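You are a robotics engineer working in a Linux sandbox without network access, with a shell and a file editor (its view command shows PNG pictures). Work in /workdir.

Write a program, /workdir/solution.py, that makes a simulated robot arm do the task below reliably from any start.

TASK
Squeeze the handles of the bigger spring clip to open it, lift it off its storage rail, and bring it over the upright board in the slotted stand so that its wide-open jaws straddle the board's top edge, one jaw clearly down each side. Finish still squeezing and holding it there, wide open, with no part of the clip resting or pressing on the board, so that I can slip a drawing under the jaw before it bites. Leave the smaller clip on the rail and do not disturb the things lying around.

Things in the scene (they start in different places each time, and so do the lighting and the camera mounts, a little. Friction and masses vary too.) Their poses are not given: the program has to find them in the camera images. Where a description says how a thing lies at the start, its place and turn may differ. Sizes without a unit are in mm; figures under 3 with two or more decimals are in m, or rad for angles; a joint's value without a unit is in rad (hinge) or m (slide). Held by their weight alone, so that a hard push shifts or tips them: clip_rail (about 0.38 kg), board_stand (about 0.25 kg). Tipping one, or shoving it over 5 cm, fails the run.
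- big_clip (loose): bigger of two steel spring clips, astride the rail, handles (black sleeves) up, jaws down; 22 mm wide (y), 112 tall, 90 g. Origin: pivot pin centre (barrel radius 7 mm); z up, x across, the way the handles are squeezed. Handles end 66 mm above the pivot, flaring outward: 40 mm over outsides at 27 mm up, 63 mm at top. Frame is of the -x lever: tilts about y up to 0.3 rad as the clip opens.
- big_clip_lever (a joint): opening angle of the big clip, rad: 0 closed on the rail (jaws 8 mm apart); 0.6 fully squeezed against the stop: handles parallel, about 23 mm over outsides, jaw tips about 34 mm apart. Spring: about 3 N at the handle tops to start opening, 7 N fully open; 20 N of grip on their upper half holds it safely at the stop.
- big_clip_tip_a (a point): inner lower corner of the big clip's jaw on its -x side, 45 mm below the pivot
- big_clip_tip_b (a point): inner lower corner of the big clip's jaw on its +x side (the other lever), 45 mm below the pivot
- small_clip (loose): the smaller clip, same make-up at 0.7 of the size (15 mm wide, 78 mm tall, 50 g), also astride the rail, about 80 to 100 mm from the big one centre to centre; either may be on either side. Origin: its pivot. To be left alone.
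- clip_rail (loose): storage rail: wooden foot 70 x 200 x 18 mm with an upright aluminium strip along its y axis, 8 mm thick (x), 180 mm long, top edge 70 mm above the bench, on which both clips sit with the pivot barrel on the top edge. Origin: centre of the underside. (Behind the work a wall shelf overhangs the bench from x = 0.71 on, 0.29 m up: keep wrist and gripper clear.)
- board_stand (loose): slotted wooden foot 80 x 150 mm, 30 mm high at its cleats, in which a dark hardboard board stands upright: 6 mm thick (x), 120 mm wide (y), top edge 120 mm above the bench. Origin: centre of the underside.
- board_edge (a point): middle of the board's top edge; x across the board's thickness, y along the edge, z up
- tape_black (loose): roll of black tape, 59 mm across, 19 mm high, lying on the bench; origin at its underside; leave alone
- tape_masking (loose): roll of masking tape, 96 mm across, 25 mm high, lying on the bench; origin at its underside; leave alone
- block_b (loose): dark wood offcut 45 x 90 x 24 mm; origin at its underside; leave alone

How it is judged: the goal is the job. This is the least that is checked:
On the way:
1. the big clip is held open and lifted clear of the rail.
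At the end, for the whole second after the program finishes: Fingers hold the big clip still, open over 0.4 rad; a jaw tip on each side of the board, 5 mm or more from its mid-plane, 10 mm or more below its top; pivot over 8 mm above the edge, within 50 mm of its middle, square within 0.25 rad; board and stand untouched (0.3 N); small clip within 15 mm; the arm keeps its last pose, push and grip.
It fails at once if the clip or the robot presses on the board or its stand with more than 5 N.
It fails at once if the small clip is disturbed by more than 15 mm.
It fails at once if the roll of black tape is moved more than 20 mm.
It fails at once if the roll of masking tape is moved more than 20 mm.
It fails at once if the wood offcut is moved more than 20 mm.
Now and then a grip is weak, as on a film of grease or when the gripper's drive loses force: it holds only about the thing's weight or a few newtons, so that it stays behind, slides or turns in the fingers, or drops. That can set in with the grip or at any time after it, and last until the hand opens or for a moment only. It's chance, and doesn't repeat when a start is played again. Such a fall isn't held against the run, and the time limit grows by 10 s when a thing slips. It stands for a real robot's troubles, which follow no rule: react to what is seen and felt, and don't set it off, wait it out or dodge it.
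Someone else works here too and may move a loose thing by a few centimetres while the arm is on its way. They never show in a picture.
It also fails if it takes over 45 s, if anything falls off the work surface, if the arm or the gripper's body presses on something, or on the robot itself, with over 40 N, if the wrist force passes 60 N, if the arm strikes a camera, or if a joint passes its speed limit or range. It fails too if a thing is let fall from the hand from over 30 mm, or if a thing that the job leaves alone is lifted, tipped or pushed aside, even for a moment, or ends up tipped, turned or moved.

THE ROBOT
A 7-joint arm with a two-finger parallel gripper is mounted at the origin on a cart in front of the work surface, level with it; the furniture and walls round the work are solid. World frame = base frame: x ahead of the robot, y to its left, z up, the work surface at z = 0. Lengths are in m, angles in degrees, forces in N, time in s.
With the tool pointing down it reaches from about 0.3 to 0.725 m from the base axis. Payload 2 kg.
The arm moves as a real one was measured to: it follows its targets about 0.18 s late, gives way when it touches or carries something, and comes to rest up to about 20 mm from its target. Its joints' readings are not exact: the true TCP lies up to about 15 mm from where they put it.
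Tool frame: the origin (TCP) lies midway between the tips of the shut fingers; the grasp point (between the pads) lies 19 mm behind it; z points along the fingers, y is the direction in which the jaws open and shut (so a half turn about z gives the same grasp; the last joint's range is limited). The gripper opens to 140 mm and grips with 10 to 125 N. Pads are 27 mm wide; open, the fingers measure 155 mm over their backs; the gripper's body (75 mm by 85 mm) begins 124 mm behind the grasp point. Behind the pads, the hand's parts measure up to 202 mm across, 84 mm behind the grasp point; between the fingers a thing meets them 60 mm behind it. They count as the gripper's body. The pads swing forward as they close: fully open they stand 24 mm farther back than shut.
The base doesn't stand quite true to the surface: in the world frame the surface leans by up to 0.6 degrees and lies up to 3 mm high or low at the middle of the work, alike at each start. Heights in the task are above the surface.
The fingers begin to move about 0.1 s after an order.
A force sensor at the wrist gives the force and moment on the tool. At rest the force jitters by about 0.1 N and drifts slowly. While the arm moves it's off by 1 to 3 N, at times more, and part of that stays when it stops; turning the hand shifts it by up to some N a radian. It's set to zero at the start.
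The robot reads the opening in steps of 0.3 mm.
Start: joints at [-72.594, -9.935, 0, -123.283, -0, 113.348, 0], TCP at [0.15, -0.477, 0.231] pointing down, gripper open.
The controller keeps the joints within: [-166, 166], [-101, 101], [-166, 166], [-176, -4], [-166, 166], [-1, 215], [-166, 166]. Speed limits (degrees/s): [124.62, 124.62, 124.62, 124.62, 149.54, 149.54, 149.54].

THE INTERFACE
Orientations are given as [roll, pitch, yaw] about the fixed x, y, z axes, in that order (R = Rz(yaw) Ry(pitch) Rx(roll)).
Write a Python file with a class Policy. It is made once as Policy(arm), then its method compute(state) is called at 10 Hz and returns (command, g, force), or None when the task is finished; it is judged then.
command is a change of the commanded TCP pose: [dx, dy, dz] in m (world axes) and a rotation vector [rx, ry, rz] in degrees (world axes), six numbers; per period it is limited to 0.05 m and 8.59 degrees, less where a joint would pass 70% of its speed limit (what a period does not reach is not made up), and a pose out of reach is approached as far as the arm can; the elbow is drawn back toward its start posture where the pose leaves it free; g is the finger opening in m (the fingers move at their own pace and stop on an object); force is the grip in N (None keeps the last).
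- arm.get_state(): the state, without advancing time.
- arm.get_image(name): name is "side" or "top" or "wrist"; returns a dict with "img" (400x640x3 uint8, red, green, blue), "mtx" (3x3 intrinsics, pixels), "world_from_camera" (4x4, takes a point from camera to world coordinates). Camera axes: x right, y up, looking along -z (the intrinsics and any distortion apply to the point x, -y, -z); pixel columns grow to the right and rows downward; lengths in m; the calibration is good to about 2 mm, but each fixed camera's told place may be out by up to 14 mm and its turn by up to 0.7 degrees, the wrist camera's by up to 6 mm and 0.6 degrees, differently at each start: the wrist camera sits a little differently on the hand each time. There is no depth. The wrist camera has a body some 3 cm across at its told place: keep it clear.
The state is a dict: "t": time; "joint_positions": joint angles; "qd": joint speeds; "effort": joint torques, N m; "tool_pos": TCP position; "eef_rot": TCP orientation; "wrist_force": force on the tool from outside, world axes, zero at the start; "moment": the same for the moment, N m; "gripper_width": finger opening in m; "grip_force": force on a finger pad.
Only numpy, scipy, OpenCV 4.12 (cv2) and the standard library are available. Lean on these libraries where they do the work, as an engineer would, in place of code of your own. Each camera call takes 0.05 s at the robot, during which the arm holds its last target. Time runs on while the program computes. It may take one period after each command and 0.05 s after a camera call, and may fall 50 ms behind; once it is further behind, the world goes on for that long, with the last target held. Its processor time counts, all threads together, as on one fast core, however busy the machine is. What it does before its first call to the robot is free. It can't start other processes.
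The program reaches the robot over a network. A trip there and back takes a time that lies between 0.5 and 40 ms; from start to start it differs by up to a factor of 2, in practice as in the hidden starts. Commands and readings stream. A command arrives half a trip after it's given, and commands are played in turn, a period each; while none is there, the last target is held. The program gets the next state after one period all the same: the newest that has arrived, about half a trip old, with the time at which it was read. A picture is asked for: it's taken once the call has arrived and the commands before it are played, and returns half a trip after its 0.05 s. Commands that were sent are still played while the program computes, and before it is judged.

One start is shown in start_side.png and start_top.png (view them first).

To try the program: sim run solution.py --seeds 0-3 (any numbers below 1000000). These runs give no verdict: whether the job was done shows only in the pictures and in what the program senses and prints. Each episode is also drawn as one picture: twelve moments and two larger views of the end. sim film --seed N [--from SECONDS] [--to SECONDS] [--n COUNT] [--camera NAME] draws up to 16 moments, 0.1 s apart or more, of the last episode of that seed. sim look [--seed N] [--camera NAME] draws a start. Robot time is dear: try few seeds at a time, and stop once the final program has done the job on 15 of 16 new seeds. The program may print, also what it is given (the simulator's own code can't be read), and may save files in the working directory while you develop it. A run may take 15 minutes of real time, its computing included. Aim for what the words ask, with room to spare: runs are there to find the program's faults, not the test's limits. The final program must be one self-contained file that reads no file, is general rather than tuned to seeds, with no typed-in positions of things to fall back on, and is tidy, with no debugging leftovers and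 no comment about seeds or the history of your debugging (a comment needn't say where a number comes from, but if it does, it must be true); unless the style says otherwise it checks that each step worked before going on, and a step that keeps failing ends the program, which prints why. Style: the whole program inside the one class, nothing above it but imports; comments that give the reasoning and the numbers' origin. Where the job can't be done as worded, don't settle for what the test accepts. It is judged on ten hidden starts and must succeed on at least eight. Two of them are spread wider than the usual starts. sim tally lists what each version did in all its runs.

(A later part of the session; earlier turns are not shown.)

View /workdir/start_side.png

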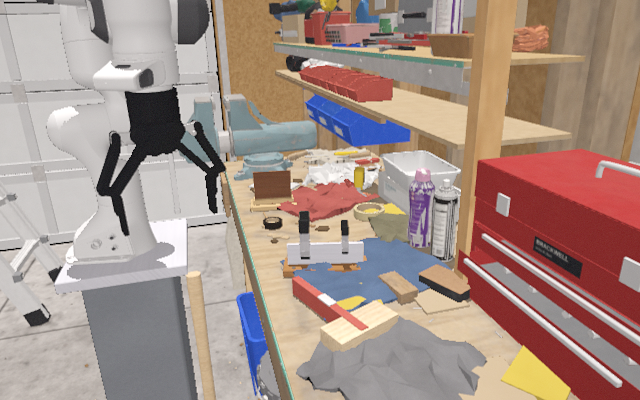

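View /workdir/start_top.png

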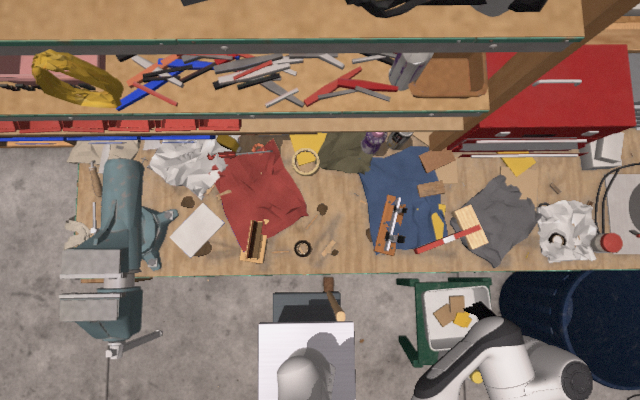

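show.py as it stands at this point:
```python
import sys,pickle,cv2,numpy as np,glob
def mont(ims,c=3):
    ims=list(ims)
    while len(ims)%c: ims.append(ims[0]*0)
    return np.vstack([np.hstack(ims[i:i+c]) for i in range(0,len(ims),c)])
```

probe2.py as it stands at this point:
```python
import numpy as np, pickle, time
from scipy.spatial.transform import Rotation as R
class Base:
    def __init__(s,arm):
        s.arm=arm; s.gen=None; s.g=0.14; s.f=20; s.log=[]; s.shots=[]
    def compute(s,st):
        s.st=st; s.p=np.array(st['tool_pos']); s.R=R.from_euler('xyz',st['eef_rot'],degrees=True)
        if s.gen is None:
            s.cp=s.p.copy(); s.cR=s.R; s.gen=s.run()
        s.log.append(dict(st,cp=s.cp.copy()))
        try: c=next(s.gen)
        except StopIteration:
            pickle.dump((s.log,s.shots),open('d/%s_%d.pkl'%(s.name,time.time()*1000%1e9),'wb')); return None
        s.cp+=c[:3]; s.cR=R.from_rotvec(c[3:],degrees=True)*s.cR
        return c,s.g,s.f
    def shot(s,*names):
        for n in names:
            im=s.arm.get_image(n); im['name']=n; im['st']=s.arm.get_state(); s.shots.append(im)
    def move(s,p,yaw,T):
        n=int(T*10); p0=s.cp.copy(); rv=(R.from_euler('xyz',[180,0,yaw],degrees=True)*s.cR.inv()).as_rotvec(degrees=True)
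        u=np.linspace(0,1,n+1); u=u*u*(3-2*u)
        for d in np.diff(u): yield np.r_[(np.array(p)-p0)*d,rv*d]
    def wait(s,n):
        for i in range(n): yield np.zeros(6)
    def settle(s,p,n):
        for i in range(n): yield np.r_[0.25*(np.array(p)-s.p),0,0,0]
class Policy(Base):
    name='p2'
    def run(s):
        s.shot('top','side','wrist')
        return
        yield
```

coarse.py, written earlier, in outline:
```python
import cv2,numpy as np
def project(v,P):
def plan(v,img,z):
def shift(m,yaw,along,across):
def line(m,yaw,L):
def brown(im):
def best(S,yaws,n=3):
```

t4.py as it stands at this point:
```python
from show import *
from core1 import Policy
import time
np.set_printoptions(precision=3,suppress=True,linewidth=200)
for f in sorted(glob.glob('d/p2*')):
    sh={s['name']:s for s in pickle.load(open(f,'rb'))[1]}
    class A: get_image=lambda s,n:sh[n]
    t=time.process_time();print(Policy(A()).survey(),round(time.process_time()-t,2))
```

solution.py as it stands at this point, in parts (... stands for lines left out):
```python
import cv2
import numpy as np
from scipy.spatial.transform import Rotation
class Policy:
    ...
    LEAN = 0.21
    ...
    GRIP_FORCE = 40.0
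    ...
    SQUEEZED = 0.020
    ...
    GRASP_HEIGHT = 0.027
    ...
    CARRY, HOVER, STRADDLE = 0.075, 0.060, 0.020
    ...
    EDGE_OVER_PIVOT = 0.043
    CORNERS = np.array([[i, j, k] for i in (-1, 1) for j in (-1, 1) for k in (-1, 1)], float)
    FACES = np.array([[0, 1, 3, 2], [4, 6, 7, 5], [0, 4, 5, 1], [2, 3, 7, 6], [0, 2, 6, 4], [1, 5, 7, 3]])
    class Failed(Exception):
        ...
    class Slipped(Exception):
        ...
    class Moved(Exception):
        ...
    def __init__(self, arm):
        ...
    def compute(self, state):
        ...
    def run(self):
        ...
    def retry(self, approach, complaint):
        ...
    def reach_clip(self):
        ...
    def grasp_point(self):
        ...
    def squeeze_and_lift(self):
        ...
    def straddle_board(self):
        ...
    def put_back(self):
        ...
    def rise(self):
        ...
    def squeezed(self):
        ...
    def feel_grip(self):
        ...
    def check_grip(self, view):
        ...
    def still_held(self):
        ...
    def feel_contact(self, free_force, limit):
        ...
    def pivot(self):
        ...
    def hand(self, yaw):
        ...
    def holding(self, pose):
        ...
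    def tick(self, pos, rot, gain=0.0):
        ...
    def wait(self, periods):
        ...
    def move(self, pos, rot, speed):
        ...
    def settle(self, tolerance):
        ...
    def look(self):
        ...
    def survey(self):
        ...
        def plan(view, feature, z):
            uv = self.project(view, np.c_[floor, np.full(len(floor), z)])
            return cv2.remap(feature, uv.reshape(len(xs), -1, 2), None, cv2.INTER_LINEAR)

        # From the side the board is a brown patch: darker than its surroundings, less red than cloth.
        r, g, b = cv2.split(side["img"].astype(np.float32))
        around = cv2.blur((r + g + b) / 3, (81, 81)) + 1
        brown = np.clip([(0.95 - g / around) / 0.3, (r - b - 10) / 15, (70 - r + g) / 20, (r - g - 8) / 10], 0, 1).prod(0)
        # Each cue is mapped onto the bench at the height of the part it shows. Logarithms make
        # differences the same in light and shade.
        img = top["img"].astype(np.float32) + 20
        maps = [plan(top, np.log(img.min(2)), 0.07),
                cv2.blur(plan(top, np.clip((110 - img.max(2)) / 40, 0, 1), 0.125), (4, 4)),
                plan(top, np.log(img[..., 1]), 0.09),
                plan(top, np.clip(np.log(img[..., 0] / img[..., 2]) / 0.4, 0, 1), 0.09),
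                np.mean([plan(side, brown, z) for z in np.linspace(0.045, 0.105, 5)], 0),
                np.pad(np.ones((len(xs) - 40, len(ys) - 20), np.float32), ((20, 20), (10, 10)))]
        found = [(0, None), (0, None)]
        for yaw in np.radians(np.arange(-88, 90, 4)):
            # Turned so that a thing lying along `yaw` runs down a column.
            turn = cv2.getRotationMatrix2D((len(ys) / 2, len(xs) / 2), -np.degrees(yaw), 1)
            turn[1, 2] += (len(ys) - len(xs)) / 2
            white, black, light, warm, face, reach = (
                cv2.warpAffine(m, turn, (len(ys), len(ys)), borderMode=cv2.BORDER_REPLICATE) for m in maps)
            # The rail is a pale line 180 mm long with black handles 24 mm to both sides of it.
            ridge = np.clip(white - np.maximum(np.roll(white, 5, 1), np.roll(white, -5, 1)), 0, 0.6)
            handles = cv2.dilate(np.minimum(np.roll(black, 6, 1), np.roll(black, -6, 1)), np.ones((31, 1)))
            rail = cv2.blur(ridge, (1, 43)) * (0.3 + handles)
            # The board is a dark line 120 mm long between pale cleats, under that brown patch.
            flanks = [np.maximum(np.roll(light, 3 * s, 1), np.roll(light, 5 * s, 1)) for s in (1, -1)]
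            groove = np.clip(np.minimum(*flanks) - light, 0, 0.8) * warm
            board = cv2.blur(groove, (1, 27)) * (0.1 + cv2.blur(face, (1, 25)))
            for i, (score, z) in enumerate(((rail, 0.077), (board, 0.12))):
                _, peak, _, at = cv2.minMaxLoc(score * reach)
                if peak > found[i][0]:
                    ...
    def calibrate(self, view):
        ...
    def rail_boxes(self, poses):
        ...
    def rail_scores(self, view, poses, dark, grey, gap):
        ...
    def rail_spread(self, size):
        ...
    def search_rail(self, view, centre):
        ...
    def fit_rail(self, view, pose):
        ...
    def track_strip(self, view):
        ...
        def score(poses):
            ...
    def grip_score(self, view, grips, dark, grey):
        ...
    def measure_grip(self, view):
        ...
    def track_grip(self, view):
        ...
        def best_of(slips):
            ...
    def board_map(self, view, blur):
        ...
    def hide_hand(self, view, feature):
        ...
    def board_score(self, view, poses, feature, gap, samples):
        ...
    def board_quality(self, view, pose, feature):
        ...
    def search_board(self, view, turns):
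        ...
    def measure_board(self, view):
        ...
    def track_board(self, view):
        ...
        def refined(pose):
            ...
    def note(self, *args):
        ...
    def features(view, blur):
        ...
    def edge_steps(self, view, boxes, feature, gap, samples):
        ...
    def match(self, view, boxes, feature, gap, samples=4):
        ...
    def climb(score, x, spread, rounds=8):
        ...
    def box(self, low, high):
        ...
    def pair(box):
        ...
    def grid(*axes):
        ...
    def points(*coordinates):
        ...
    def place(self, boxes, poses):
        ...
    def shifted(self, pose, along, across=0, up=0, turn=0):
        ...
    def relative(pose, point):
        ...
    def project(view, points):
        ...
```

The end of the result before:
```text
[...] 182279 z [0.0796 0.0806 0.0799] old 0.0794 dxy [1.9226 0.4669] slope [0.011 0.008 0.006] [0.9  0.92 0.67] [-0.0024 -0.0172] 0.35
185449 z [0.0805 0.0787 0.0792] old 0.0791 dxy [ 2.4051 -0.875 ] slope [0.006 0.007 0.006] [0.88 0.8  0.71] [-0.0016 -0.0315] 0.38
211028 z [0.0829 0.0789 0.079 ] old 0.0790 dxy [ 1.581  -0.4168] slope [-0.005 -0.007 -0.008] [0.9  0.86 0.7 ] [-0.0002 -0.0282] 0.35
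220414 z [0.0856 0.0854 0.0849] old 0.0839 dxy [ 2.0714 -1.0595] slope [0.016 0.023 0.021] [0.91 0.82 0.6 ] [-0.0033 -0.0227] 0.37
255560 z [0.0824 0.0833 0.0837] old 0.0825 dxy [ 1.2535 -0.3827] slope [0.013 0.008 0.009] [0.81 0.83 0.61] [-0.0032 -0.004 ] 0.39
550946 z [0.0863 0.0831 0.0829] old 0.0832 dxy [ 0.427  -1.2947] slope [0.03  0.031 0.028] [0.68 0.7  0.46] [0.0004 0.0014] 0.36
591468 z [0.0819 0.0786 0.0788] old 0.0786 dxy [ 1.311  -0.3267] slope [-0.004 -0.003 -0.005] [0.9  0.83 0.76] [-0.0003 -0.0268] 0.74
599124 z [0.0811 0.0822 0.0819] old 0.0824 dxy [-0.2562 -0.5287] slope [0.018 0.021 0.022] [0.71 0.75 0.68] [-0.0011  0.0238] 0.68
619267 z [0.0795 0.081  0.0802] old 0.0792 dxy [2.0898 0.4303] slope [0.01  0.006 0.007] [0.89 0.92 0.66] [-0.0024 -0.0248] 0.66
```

```bash
cd /workdir; cat > inject.py <<'E'


class Policy(Policy):
    _t=None; _done=False
    def compute(s,st):
        r=super().compute(st)
        if r is None or s._done: return r
        c,g,f=r
        if s._t is None and s.watching:
            up=s.relative(s.rail,s.pivot()); b=s.relative(s.board,s.pivot())
            if {1:abs(up[1])>0.09,2:up[2]>0.022,3:abs(b[1])<0.01 and b[2]<0.035}[MODE]: s._t=st['t']; print('inject',s._t)
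        if s._t is not None:
            dt=st['t']-s._t
            if MODE==1:
                if g>0.05: s._done=True
                else: g=max(g,0.04)
            if MODE==2:
                if dt>0.6: s._done=True
                else: g=0.08
            if MODE==3:
                if dt>0.25: s._done=True
                else: g=0.04
        return c,g,f
E
for m in 1 2 3; do (cat solution.py wrap.py inject.py; echo "MODE=$m") > dev$m.py; done; sim run dev1.py --seeds 14; sim run dev2.py --seeds 15; sim run dev3.py --seeds 16
```

```text
seed 14: ran (37.48 s, 0.55 s of it while the program computed)
  peaks (forces smoothed over 0.04 s; joint_speed as a share of its limit): {'wrist_N': 7.39, 'joint_speed': 0.24}
  printed:
    inject 11.65
    Slip at 11.8 s: fingers 36 mm apart, gripping with 5 N
    rail 6 minq 0.68 [ 0.5069 -0.3152  0.0829  0.3237  0.0282  0.0502  0.0938  0.0051 -0.0218] 0.71153677 0.7087525 0.46596715
    board 1 minq 0.92 [0.6243 0.0821 0.1268 0.1839 0.016 ] 0.9234046219086978 0.12589998413916134
    grip 47 minq 0.30 [-0.0067 -0.0002  0.0356 -0.2121] 0.45042112 [0.   0.02]
    track 18 minq 0.95 [0.6235 0.0795 0.1265 0.1899 0.016 ] 0.9606255245354393 [-0.0005  0.0004  0.0213]
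    saved d/r_219834424.pkl
seed 14 drawn, picture: /workdir/pics/film_41_14.png
1 run
seed 15: ran (19.14 s, 0.56 s of it while the program computed)
  peaks (forces smoothed over 0.04 s; joint_speed as a share of its limit): {'wrist_N': 6.19, 'joint_speed': 0.34}
  printed:
    inject 9.725
    Slip at 9.9 s: fingers 39 mm apart, gripping with 5 N
    Looking again at 14.5 s: rail and clips do not match the picture
    Looking again at 15.8 s: rail and clips do not match the picture
    Looking again at 17.0 s: rail and clips do not match the picture
    Giving up at 17.7 s: the big clip cannot be found on its rail
    rail 6 minq 0.21 [ 0.6422  0.1643  0.0694 -0.6863 -0.0078  0.0842  0.0952 -0.0181  0.1563] 0.45806155 0.071620606 0.20761904
    grip 4 minq 0.51 [-0.0119  0.0002  0.0309 -0.2102] 0.5192073 [0. 0.]
    saved d/r_219887813.pkl
seed 15 drawn, picture: /workdir/pics/film_42_15.png
1 run
seed 16: ran (40.14 s, 0.72 s of it while the program computed)
  peaks (forces smoothed over 0.04 s; joint_speed as a share of its limit): {'wrist_N': 7.08, 'joint_speed': 0.22}; upsets: ['board_stand was moved 20 mm at 11.1 s']
  printed:
    inject 15.0917
    Slip at 15.4 s: fingers 40 mm apart, gripping with 5 N
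    rail 6 minq 0.80 [ 0.4235 -0.2325  0.0865 -0.1368  0.0197  0.0429  0.0789  0.0023 -0.0081] 0.79829556 0.7076138 0.56467116
    board 2 minq 0.89 [0.4467 0.1407 0.1199 0.3306 0.0229] 0.9090096211553529 0.12953193530172968
    grip 60 minq 0.46 [-0.0106 -0.0004  0.0343 -0.2084] 0.5137255 [0.001 0.01 ]
    track 27 minq 0.88 [0.4461 0.1433 0.1231 0.3287 0.0229] 0.8864793321704139 [ 0.     -0.0003  0.0219]
    saved d/r_220025723.pkl
seed 16 drawn, picture: /workdir/pics/film_43_16.png
1 run
```

```bash
cd /workdir; python3 -c "
from show import *
np.set_printoptions(precision=4,suppress=True,linewidth=200)
log,sh,N=pickle.load(open('d/r_219887813.pkl','rb'))
for n in N: print(*n)
for l in log:
  if 8<l['t']<13: print('%.2f'%l['t'],l['ref'],l['tool_pos'].round(4),l['wrist_force'].round(2),l['gripper_width'])
cv2.imwrite('m1.png',mont([s['img'][50:330,200:480,::-1] for s in sh[5:-2]],5))
for f in ('d/r_219834424.pkl','d/r_220025723.pkl'):
  log,sh,N=pickle.load(open(f,'rb'))
  for n in N:
    if n[2] in('strip','rail','board'): print(*n)
"; sim film --seed 15 --from 9.3 --to 12.5 --n 12 --camera side
```

View /workdir/m1.png

```text
3 3.38 rail [ 0.5908  0.144   0.0822 -0.4053  0.0034 -0.0447 -0.0969 -0.      0.    ] 0.7967378 0.8001353 0.70102054
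4 5.02 rail [ 0.5894  0.1441  0.0803 -0.4067  0.0043 -0.0457 -0.096  -0.      0.    ] 0.7963276 0.7698898 0.76552117
5 6.59 rail [ 0.5884  0.1452  0.0797 -0.4058  0.0054 -0.0459 -0.0961 -0.      0.    ] 0.8111903 0.78120494 0.7399751
6 8.26 grip [-0.0119  0.0002  0.0309 -0.2102] 0.53345776
7 8.72 grip [-0.0119  0.0002  0.0309 -0.2102] 0.5383509 [0. 0.]
8 9.09 grip [-0.0119  0.0002  0.0309 -0.2102] 0.5072389 [0. 0.]
9 9.56 grip [-0.0119  0.0002  0.0309 -0.2102] 0.5192073 [0. 0.]
10 11.93 strip [ 0.5887  0.141   0.0797 -0.437   0.0054 -0.0459 -0.0961  0.      0.    ] 1.2478565 0.7661263
11 14.49 rail [ 0.6335  0.161   0.0696 -0.2113 -0.0198 -0.0796 -0.0642  0.0245  0.0049] 0.2536677 0.12670057 0.39324528
12 15.78 rail [ 0.6338  0.1597  0.0797 -0.2251  0.0083 -0.0803 -0.0624  0.0145 -0.046 ] 0.21004725 0.18402474 0.36013973
13 17.03 rail [ 0.6422  0.1643  0.0694 -0.6863 -0.0078  0.0842  0.0952 -0.0181  0.1563] 0.45806155 0.071620606 0.20761904
8.06 [0.5913 0.1435 0.1073] [0.5982 0.1436 0.1136] [-0.51  0.52  4.61] 0.020368
8.16 [0.5913 0.1435 0.1073] [0.5982 0.1436 0.1136] [-0.72  0.38  5.25] 0.020368
8.26 [0.5913 0.1435 0.1112] [0.5982 0.1436 0.1136] [-0.55  0.55  5.42] 0.020368
8.43 [0.5913 0.1435 0.1198] [0.5982 0.1437 0.1136] [-0.65  0.62  5.15] 0.020368
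8.53 [0.5913 0.1435 0.1284] [0.5982 0.1437 0.1137] [-0.42  0.57  3.28] 0.020368
8.62 [0.5913 0.1435 0.1323] [0.5983 0.1436 0.1139] [-0.43  0.46 -0.18] 0.020368
8.72 [0.5913 0.1435 0.1323] [0.5986 0.1435 0.1149] [-0.22  0.36 -1.2 ] 0.020368
8.89 [0.5913 0.1435 0.1323] [0.5999 0.1436 0.1211] [-0.73 -0.25 -0.2 ] 0.020368
8.99 [0.5913 0.1435 0.1323] [0.6    0.1437 0.1245] [-0.48 -0.15 -0.31] 0.020368
9.09 [0.5913 0.1435 0.1323] [0.5999 0.1438 0.1262] [-0.19  0.26 -0.38] 0.020368
9.26 [0.5913 0.1435 0.1351] [0.5999 0.1438 0.1264] [-0.16 -0.07 -0.6 ] 0.020368
9.36 [0.5913 0.1435 0.1425] [0.5998 0.1437 0.1264] [-0.14 -0.04 -0.81] 0.020368
9.46 [0.5913 0.1435 0.1536] [0.5997 0.1437 0.1264] [-0.32  0.08 -0.77] 0.020368
9.56 [0.5913 0.1435 0.1669] [0.5991 0.1435 0.1275] [-0.42 -0.08 -1.54] 0.020368
9.72 [0.5913 0.1435 0.1815] [0.5988 0.1431 0.1378] [-0.54 -0.01 -0.34] 0.020368
9.82 [0.5913 0.1435 0.1961] [0.599  0.1432 0.1466] [ 0.1   0.11 -1.06] 0.020368
9.93 [0.5913 0.1435 0.1961] [0.5988 0.143  0.1577] [-0.46  0.63 -0.73] 0.038592
10.03 [0.5913 0.1435 0.2015] [0.599  0.1427 0.1716] [ 0.23  0.48 -0.44] 0.063516
10.12 [0.5913 0.1435 0.2134] [0.5999 0.1428 0.1856] [-0.8  -0.18  1.33] 0.079864
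10.22 [0.5913 0.1435 0.2253] [0.6002 0.1429 0.1945] [-0.56 -0.06  1.14] 0.079864
10.32 [0.5913 0.1435 0.2307] [0.5996 0.1426 0.2002] [-0.81  0.01 -0.24] 0.079864
10.43 [0.5913 0.1435 0.2307] [0.5993 0.1423 0.2077] [-0.02  0.02 -0.65] 0.079864
10.53 [0.5913 0.1435 0.2307] [0.5998 0.1423 0.2171] [-0.38  0.04  0.68] 0.079864
10.62 [0.5923 0.1434 0.2305] [0.6004 0.1425 0.2248] [-0.4  -0.09  0.49] 0.061908000000000005
10.72 [0.5932 0.1433 0.2303] [0.6006 0.1426 0.228 ] [-0.16  0.03  0.52] 0.036716
10.82 [0.5932 0.1433 0.2264] [0.6004 0.1425 0.2282] [-0.49  0.17  0.  ] 0.011792
10.93 [0.5932 0.1433 0.2166] [0.6005 0.1422 0.2282] [-0.16  0.1   0.32] 0.0
11.03 [0.5932 0.1433 0.2038] [0.6005 0.1418 0.2282] [-0.59  0.26 -0.02] 0.0
11.12 [0.5932 0.1433 0.1911] [0.6003 0.1415 0.227 ] [-0.55  0.06  0.92] 0.0
11.22 [0.5932 0.1433 0.1813] [0.5977 0.1408 0.221 ] [-0.26  0.33  1.46] 0.0
11.32 [0.5932 0.1433 0.1773] [0.595  0.1404 0.2103] [-0.48  0.05  0.91] 0.0
11.43 [0.5932 0.1433 0.1773] [0.5941 0.1409 0.1973] [0.09 0.24 0.29] 0.0
11.53 [0.5932 0.1433 0.1773] [0.5935 0.1412 0.1854] [-0.04 -0.05 -0.42] 0.0
11.62 [0.5932 0.1433 0.1773] [0.5932 0.1412 0.1782] [-0.07  0.02 -0.35] 0.0
11.72 [0.5932 0.1433 0.1773] [0.5933 0.1412 0.1763] [-0.    0.06 -0.25] 0.0
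11.82 [0.5932 0.1433 0.1773] [0.5935 0.1413 0.1764] [-0.42 -0.01  0.36] 0.0
11.93 [0.5932 0.1433 0.1773] [0.5936 0.1415 0.1765] [-0.27 -0.03  0.12] 0.0
12.09 [0.5932 0.1433 0.1773] [0.5936 0.1417 0.1765] [-0.4   0.01  0.08] 0.0
12.19 [0.5932 0.1433 0.1773] [0.5936 0.1416 0.1765] [-0.1  -0.17  0.27] 0.0
12.29 [0.5932 0.1433 0.1773] [0.5936 0.1416 0.1765] [-0.5  -0.22  0.16] 0.009916000000000001
12.39 [0.5932 0.1433 0.1773] [0.5936 0.1416 0.1765] [-0.22  0.1   0.48] 0.019832000000000002
12.49 [0.5932 0.1433 0.1773] [0.5936 0.1415 0.1765] [-0.33 -0.03  0.39] 0.029748
12.59 [0.5932 0.1433 0.1773] [0.5936 0.1415 0.1765] [-0.25 -0.01  0.49] 0.039932
12.69 [0.5932 0.1433 0.1773] [0.5937 0.1415 0.1765] [-0.22 -0.22  0.29] 0.049848
12.79 [0.5932 0.1433 0.1773] [0.5937 0.1415 0.1765] [-0.16  0.05  0.27] 0.059764000000000005
12.89 [0.5932 0.1433 0.1773] [0.5937 0.1415 0.1765] [-0.31 -0.13  0.17] 0.069948
12.99 [0.5932 0.1433 0.1815] [0.5937 0.1415 0.1765] [-0.36 -0.28  0.31] 0.088172
3 3.12 rail [ 0.5079 -0.3176  0.0862  0.3216  0.0302  0.0484  0.0923 -0.      0.    ] 0.7304333 0.6936251 0.59149575
4 4.5 rail [ 0.5075 -0.3166  0.0835  0.3219  0.0297  0.0487  0.0925  0.      0.    ] 0.6798306 0.7022299 0.46068567
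5 6.08 rail [ 0.5078 -0.3153  0.0828  0.3247  0.0307  0.0486  0.0929  0.      0.    ] 0.6931905 0.7092212 0.46647567
15 14.75 strip [ 0.5071 -0.3165  0.0828  0.3328  0.0307  0.0486  0.0929 -0.      0.    ] 0.29874375 0.27985612
16 19.57 rail [ 0.5079 -0.3176  0.0834  0.3203  0.0302  0.0488  0.0936  0.0061 -0.0293] 0.76843894 0.6840532 0.5163816
17 20.86 rail [ 0.5065 -0.3165  0.0845  0.3211  0.029   0.0494  0.093   0.0036 -0.0117] 0.6942309 0.70354784 0.47612494
18 22.13 rail [ 0.5069 -0.3152  0.0829  0.3237  0.0282  0.0502  0.0938  0.0051 -0.0218] 0.71153677 0.7087525 0.46596715
35 30.78 board [0.6243 0.0821 0.1268 0.1839 0.016 ] 0.9234046219086978 0.12589998413916134
3 2.47 rail [ 0.4214 -0.2353  0.0856 -0.1361  0.0204  0.0449  0.0823 -0.      0.    ] 0.8099008 0.75415075 0.6358954
4 3.75 rail [ 0.421  -0.2338  0.0855 -0.134   0.0182  0.0459  0.0826 -0.      0.    ] 0.8195737 0.7179927 0.62453616
5 5.12 rail [ 0.4208 -0.2328  0.0846 -0.1317  0.0181  0.0458  0.0827 -0.      0.    ] 0.80234253 0.7051962 0.58024025
17 11.65 board [0.4464 0.1408 0.1209 0.3296 0.02  ] 0.8909775321076887 0.1275764271123217
35 19.97 strip [ 0.4224 -0.2335  0.0846 -0.1318  0.0181  0.0458  0.0827 -0.      0.    ] 0.31784132 0.29299554
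37 25.06 rail [ 0.4236 -0.2348  0.0862 -0.1382  0.0194  0.0438  0.0806  0.0049 -0.0019] 0.80553 0.78488183 0.6474238
38 26.38 rail [ 0.4237 -0.2335  0.0866 -0.1378  0.0202  0.0434  0.0795  0.0032 -0.0086] 0.81571 0.7239423 0.6218565
39 27.7 rail [ 0.4235 -0.2325  0.0865 -0.1368  0.0197  0.0429  0.0789  0.0023 -0.0081] 0.79829556 0.7076138 0.56467116
51 34.28 board [0.4467 0.1407 0.1199 0.3306 0.0229] 0.9090096211553529 0.12953193530172968
picture: /workdir/pics/part_0_15.png
```

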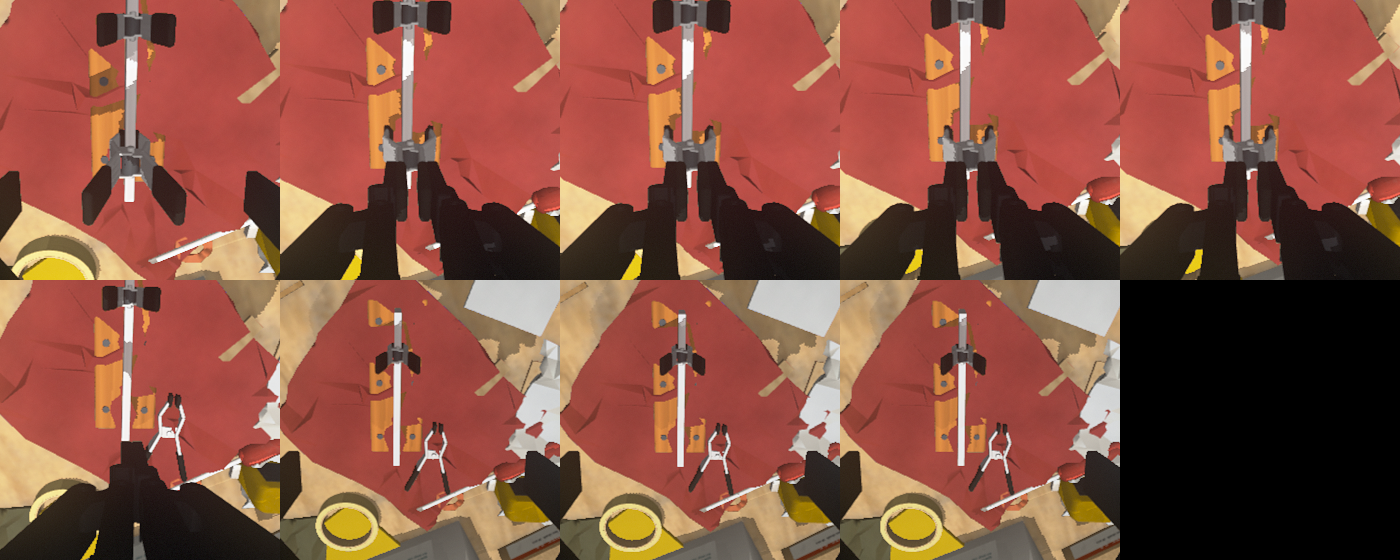

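```bash
cd /workdir; mv d/r_* old/; sim run probe2.py --seeds 100-129 | grep -c ran; cat > t4.py <<'E'
from show import *
from coarse import project
src=open('solution.py').read().replace("                if peak > found[i][0]:","                self.S[i].append(cv2.warpAffine(score*reach,turn,(len(ys),len(xs)),flags=cv2.WARP_INVERSE_MAP))\n                if peak > found[i][0]:")
exec(src)
np.set_printoptions(precision=3,suppress=True,linewidth=200);O=[]
for f in sorted(glob.glob('d/p2*')):
    sh={s['name']:s for s in pickle.load(open(f,'rb'))[1]}
    class A: get_image=lambda s,n:sh[n]
    P=Policy(A());P.S=[[],[]];a,b=P.survey();o=[]
    for S in P.S:
        m=np.max(S,0);i,j=np.unravel_index(m.argmax(),m.shape);p=m.max();m[max(i-30,0):i+30,max(j-15,0):j+15]=0;i,j=np.unravel_index(m.argmax(),m.shape);o+=[p,m.max()/p,.25+i*.004,-.5+j*.004]
    print(a[[0,1,3]],b[[0,1,3]],np.array(o))
    v=sh['top'];im=v['img'][...,::-1].copy()
    for c,L in((a,.09),(b,.06)):
        for q in project(v,P.shifted(c,np.array([-L,L]))[:,:3]):cv2.circle(im,tuple(q.round().astype(int)),2,(0,255,0),-1)
    O.append(im[130:280,180:450])
cv2.imwrite('m1.png',mont(O[16:],6))
E
python3 t4.py
```

View /workdir/m1.png

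```text
30
[ 0.438  0.194 -0.349] [ 0.497 -0.082 -0.279] [ 0.502  0.159  0.522  0.132  0.867  0.238  0.49  -0.024]
[ 0.491  0.26  -0.349] [ 0.464 -0.047 -0.419] [ 0.491  0.188  0.61   0.22   0.321  0.365  0.49  -0.112]
[ 0.474 -0.063  0.419] [0.552 0.264 0.   ] [ 0.591  0.225  0.57  -0.004  0.693  0.204  0.538  0.36 ]
[ 0.487 -0.211  0.07 ] [ 0.524  0.189 -0.279] [0.637 0.201 0.498 0.184 0.842 0.151 0.55  0.248]
[ 0.505 -0.108 -0.209] [ 0.57   0.103 -0.419] [ 0.638  0.174  0.462 -0.008  0.844  0.22   0.574  0.036]
[ 0.556  0.174 -0.07 ] [ 0.557 -0.211 -0.07 ] [ 0.417  0.261  0.558 -0.236  0.782  0.107  0.554 -0.088]
[ 0.513 -0.245 -0.209] [0.505 0.217 0.349] [0.659 0.185 0.506 0.204 0.869 0.231 0.554 0.344]
[0.463 0.271 0.209] [ 0.555 -0.272 -0.14 ] [ 0.505  0.232  0.53  -0.288  0.88   0.103  0.382 -0.06 ]
[ 0.557 -0.13   0.279] [0.45  0.053 0.349] [0.557 0.219 0.518 0.028 0.803 0.19  0.486 0.112]
[ 0.488  0.266 -0.279] [ 0.463 -0.178  0.279] [ 0.296  0.245  0.414 -0.46   0.672  0.191  0.51  -0.116]
[ 0.467  0.184 -0.419] [ 0.484 -0.193 -0.349] [ 0.549  0.186  0.426  0.028  0.797  0.129  0.51  -0.056]
[ 0.594 -0.106 -0.279] [ 0.561  0.229 -0.279] [0.587 0.164 0.534 0.224 0.842 0.195 0.55  0.352]
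[ 0.545  0.002 -0.209] [ 0.596  0.356 -0.489] [0.463 0.289 0.422 0.036 0.685 0.222 0.582 0.292]
[ 0.533  0.177 -0.349] [ 0.454 -0.181 -0.14 ] [ 0.334  0.316  0.426 -0.204  0.717  0.139  0.406 -0.12 ]
[ 0.554 -0.28   0.349] [0.602 0.096 0.209] [ 0.548  0.186  0.334 -0.056  0.843  0.4    0.57   0.032]
[ 0.453 -0.246 -0.14 ] [0.411 0.136 0.349] [0.569 0.189 0.398 0.056 0.88  0.2   0.378 0.044]
[ 0.51   0.102 -0.14 ] [ 0.545 -0.267  0.14 ] [ 0.533  0.222  0.33   0.     0.645  0.125  0.382 -0.048]
[ 0.457 -0.234  0.349] [0.505 0.129 0.209] [0.531 0.221 0.486 0.14  0.853 0.162 0.446 0.064]
[ 0.559 -0.093  0.07 ] [ 0.544  0.268 -0.209] [ 0.521  0.207  0.678 -0.08   0.88   0.254  0.546  0.34 ]
[ 0.5    0.151 -0.419] [ 0.553 -0.289  0.349] [ 0.298  0.254  0.41  -0.456  0.675  0.12   0.622 -0.228]
[ 0.454  0.261 -0.349] [ 0.59  -0.142 -0.07 ] [ 0.429  0.229  0.698  0.176  0.868  0.067  0.546 -0.076]
[0.456 0.324 0.   ] [ 0.468 -0.172  0.   ] [ 0.499  0.312  0.574  0.316  0.756  0.109  0.534 -0.072]
[ 0.474 -0.258 -0.07 ] [ 0.436 -0.002 -0.279] [ 0.54   0.287  0.438 -0.116  0.88   0.153  0.422 -0.076]
[0.559 0.259 0.209] [ 0.403 -0.264  0.489] [ 0.429  0.232  0.398 -0.288  0.862  0.174  0.454 -0.204]
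[ 0.557  0.098 -0.209] [ 0.451 -0.185  0.349] [ 0.567  0.188  0.334 -0.044  0.874  0.209  0.506 -0.12 ]
[ 0.455 -0.319 -0.14 ] [0.476 0.152 0.   ] [0.572 0.161 0.43  0.056 0.858 0.174 0.534 0.32 ]
[ 0.532 -0.168  0.   ] [0.537 0.247 0.279] [ 0.584  0.195  0.65  -0.176  0.761  0.204  0.53   0.34 ]
[0.477 0.217 0.14 ] [ 0.62  -0.146  0.419] [ 0.502  0.295  0.598  0.232  0.876  0.185  0.674 -0.084]
[ 0.467  0.263 -0.419] [ 0.483 -0.193 -0.209] [ 0.508  0.24   0.466 -0.004  0.877  0.082  0.53  -0.08 ]
[0.511 0.149 0.14 ] [ 0.554 -0.188 -0.349] [ 0.553  0.306  0.63   0.16   0.851  0.121  0.534 -0.084]
[ 0.432 -0.141  0.279] [0.608 0.076 0.   ] [0.566 0.213 0.57  0.096 0.829 0.227 0.562 0.012]
[ 0.574 -0.196  0.209] [0.44  0.072 0.   ] [ 0.578  0.251  0.694 -0.176  0.793  0.171  0.446  0.132]
[0.459 0.207 0.419] [ 0.544 -0.088  0.   ] [ 0.37   0.212  0.554  0.268  0.866  0.199  0.55  -0.028]
[ 0.581  0.211 -0.209] [ 0.426 -0.086 -0.07 ] [0.448 0.281 0.458 0.224 0.781 0.2   0.47  0.016]
[ 0.512 -0.332 -0.279] [0.485 0.255 0.489] [ 0.55   0.193  0.334 -0.024  0.837  0.278  0.546  0.348]
[ 0.571  0.118 -0.279] [ 0.572 -0.184 -0.489] [ 0.523  0.176  0.69   0.076  0.873  0.111  0.554 -0.052]
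[0.446 0.095 0.14 ] [ 0.587 -0.159 -0.14 ] [ 0.515  0.252  0.67  -0.204  0.876  0.135  0.558 -0.08 ]
[0.577 0.165 0.07 ] [ 0.532 -0.119 -0.14 ] [ 0.525  0.212  0.378 -0.44   0.75   0.323  0.542 -0.06 ]
[ 0.533  0.103 -0.279] [ 0.474 -0.117 -0.349] [ 0.422  0.181  0.398 -0.456  0.646  0.229  0.486 -0.056]
[ 0.48  -0.11  -0.279] [ 0.626  0.169 -0.209] [ 0.607  0.194  0.462 -0.024  0.796  0.225  0.698  0.244]
[ 0.471 -0.153  0.209] [0.472 0.184 0.   ] [ 0.606  0.18   0.482 -0.028  0.781  0.176  0.43   0.296]
[ 0.501  0.166 -0.279] [ 0.532 -0.16   0.349] [ 0.415  0.23   0.622  0.132  0.873  0.145  0.546 -0.08 ]
[0.55  0.081 0.349] [ 0.542 -0.092  0.279] [ 0.616  0.255  0.426  0.024  0.879  0.193  0.558 -0.032]
[0.569 0.334 0.419] [ 0.417 -0.241  0.419] [ 0.377  0.264  0.462 -0.012  0.88   0.163  0.358 -0.304]
[ 0.472 -0.053 -0.07 ] [0.403 0.193 0.349] [ 0.631  0.338  0.594 -0.06   0.847  0.185  0.406  0.304]
[ 0.507 -0.233  0.349] [ 0.449  0.088 -0.209] [ 0.648  0.155  0.658 -0.208  0.88   0.176  0.422  0.008]
```

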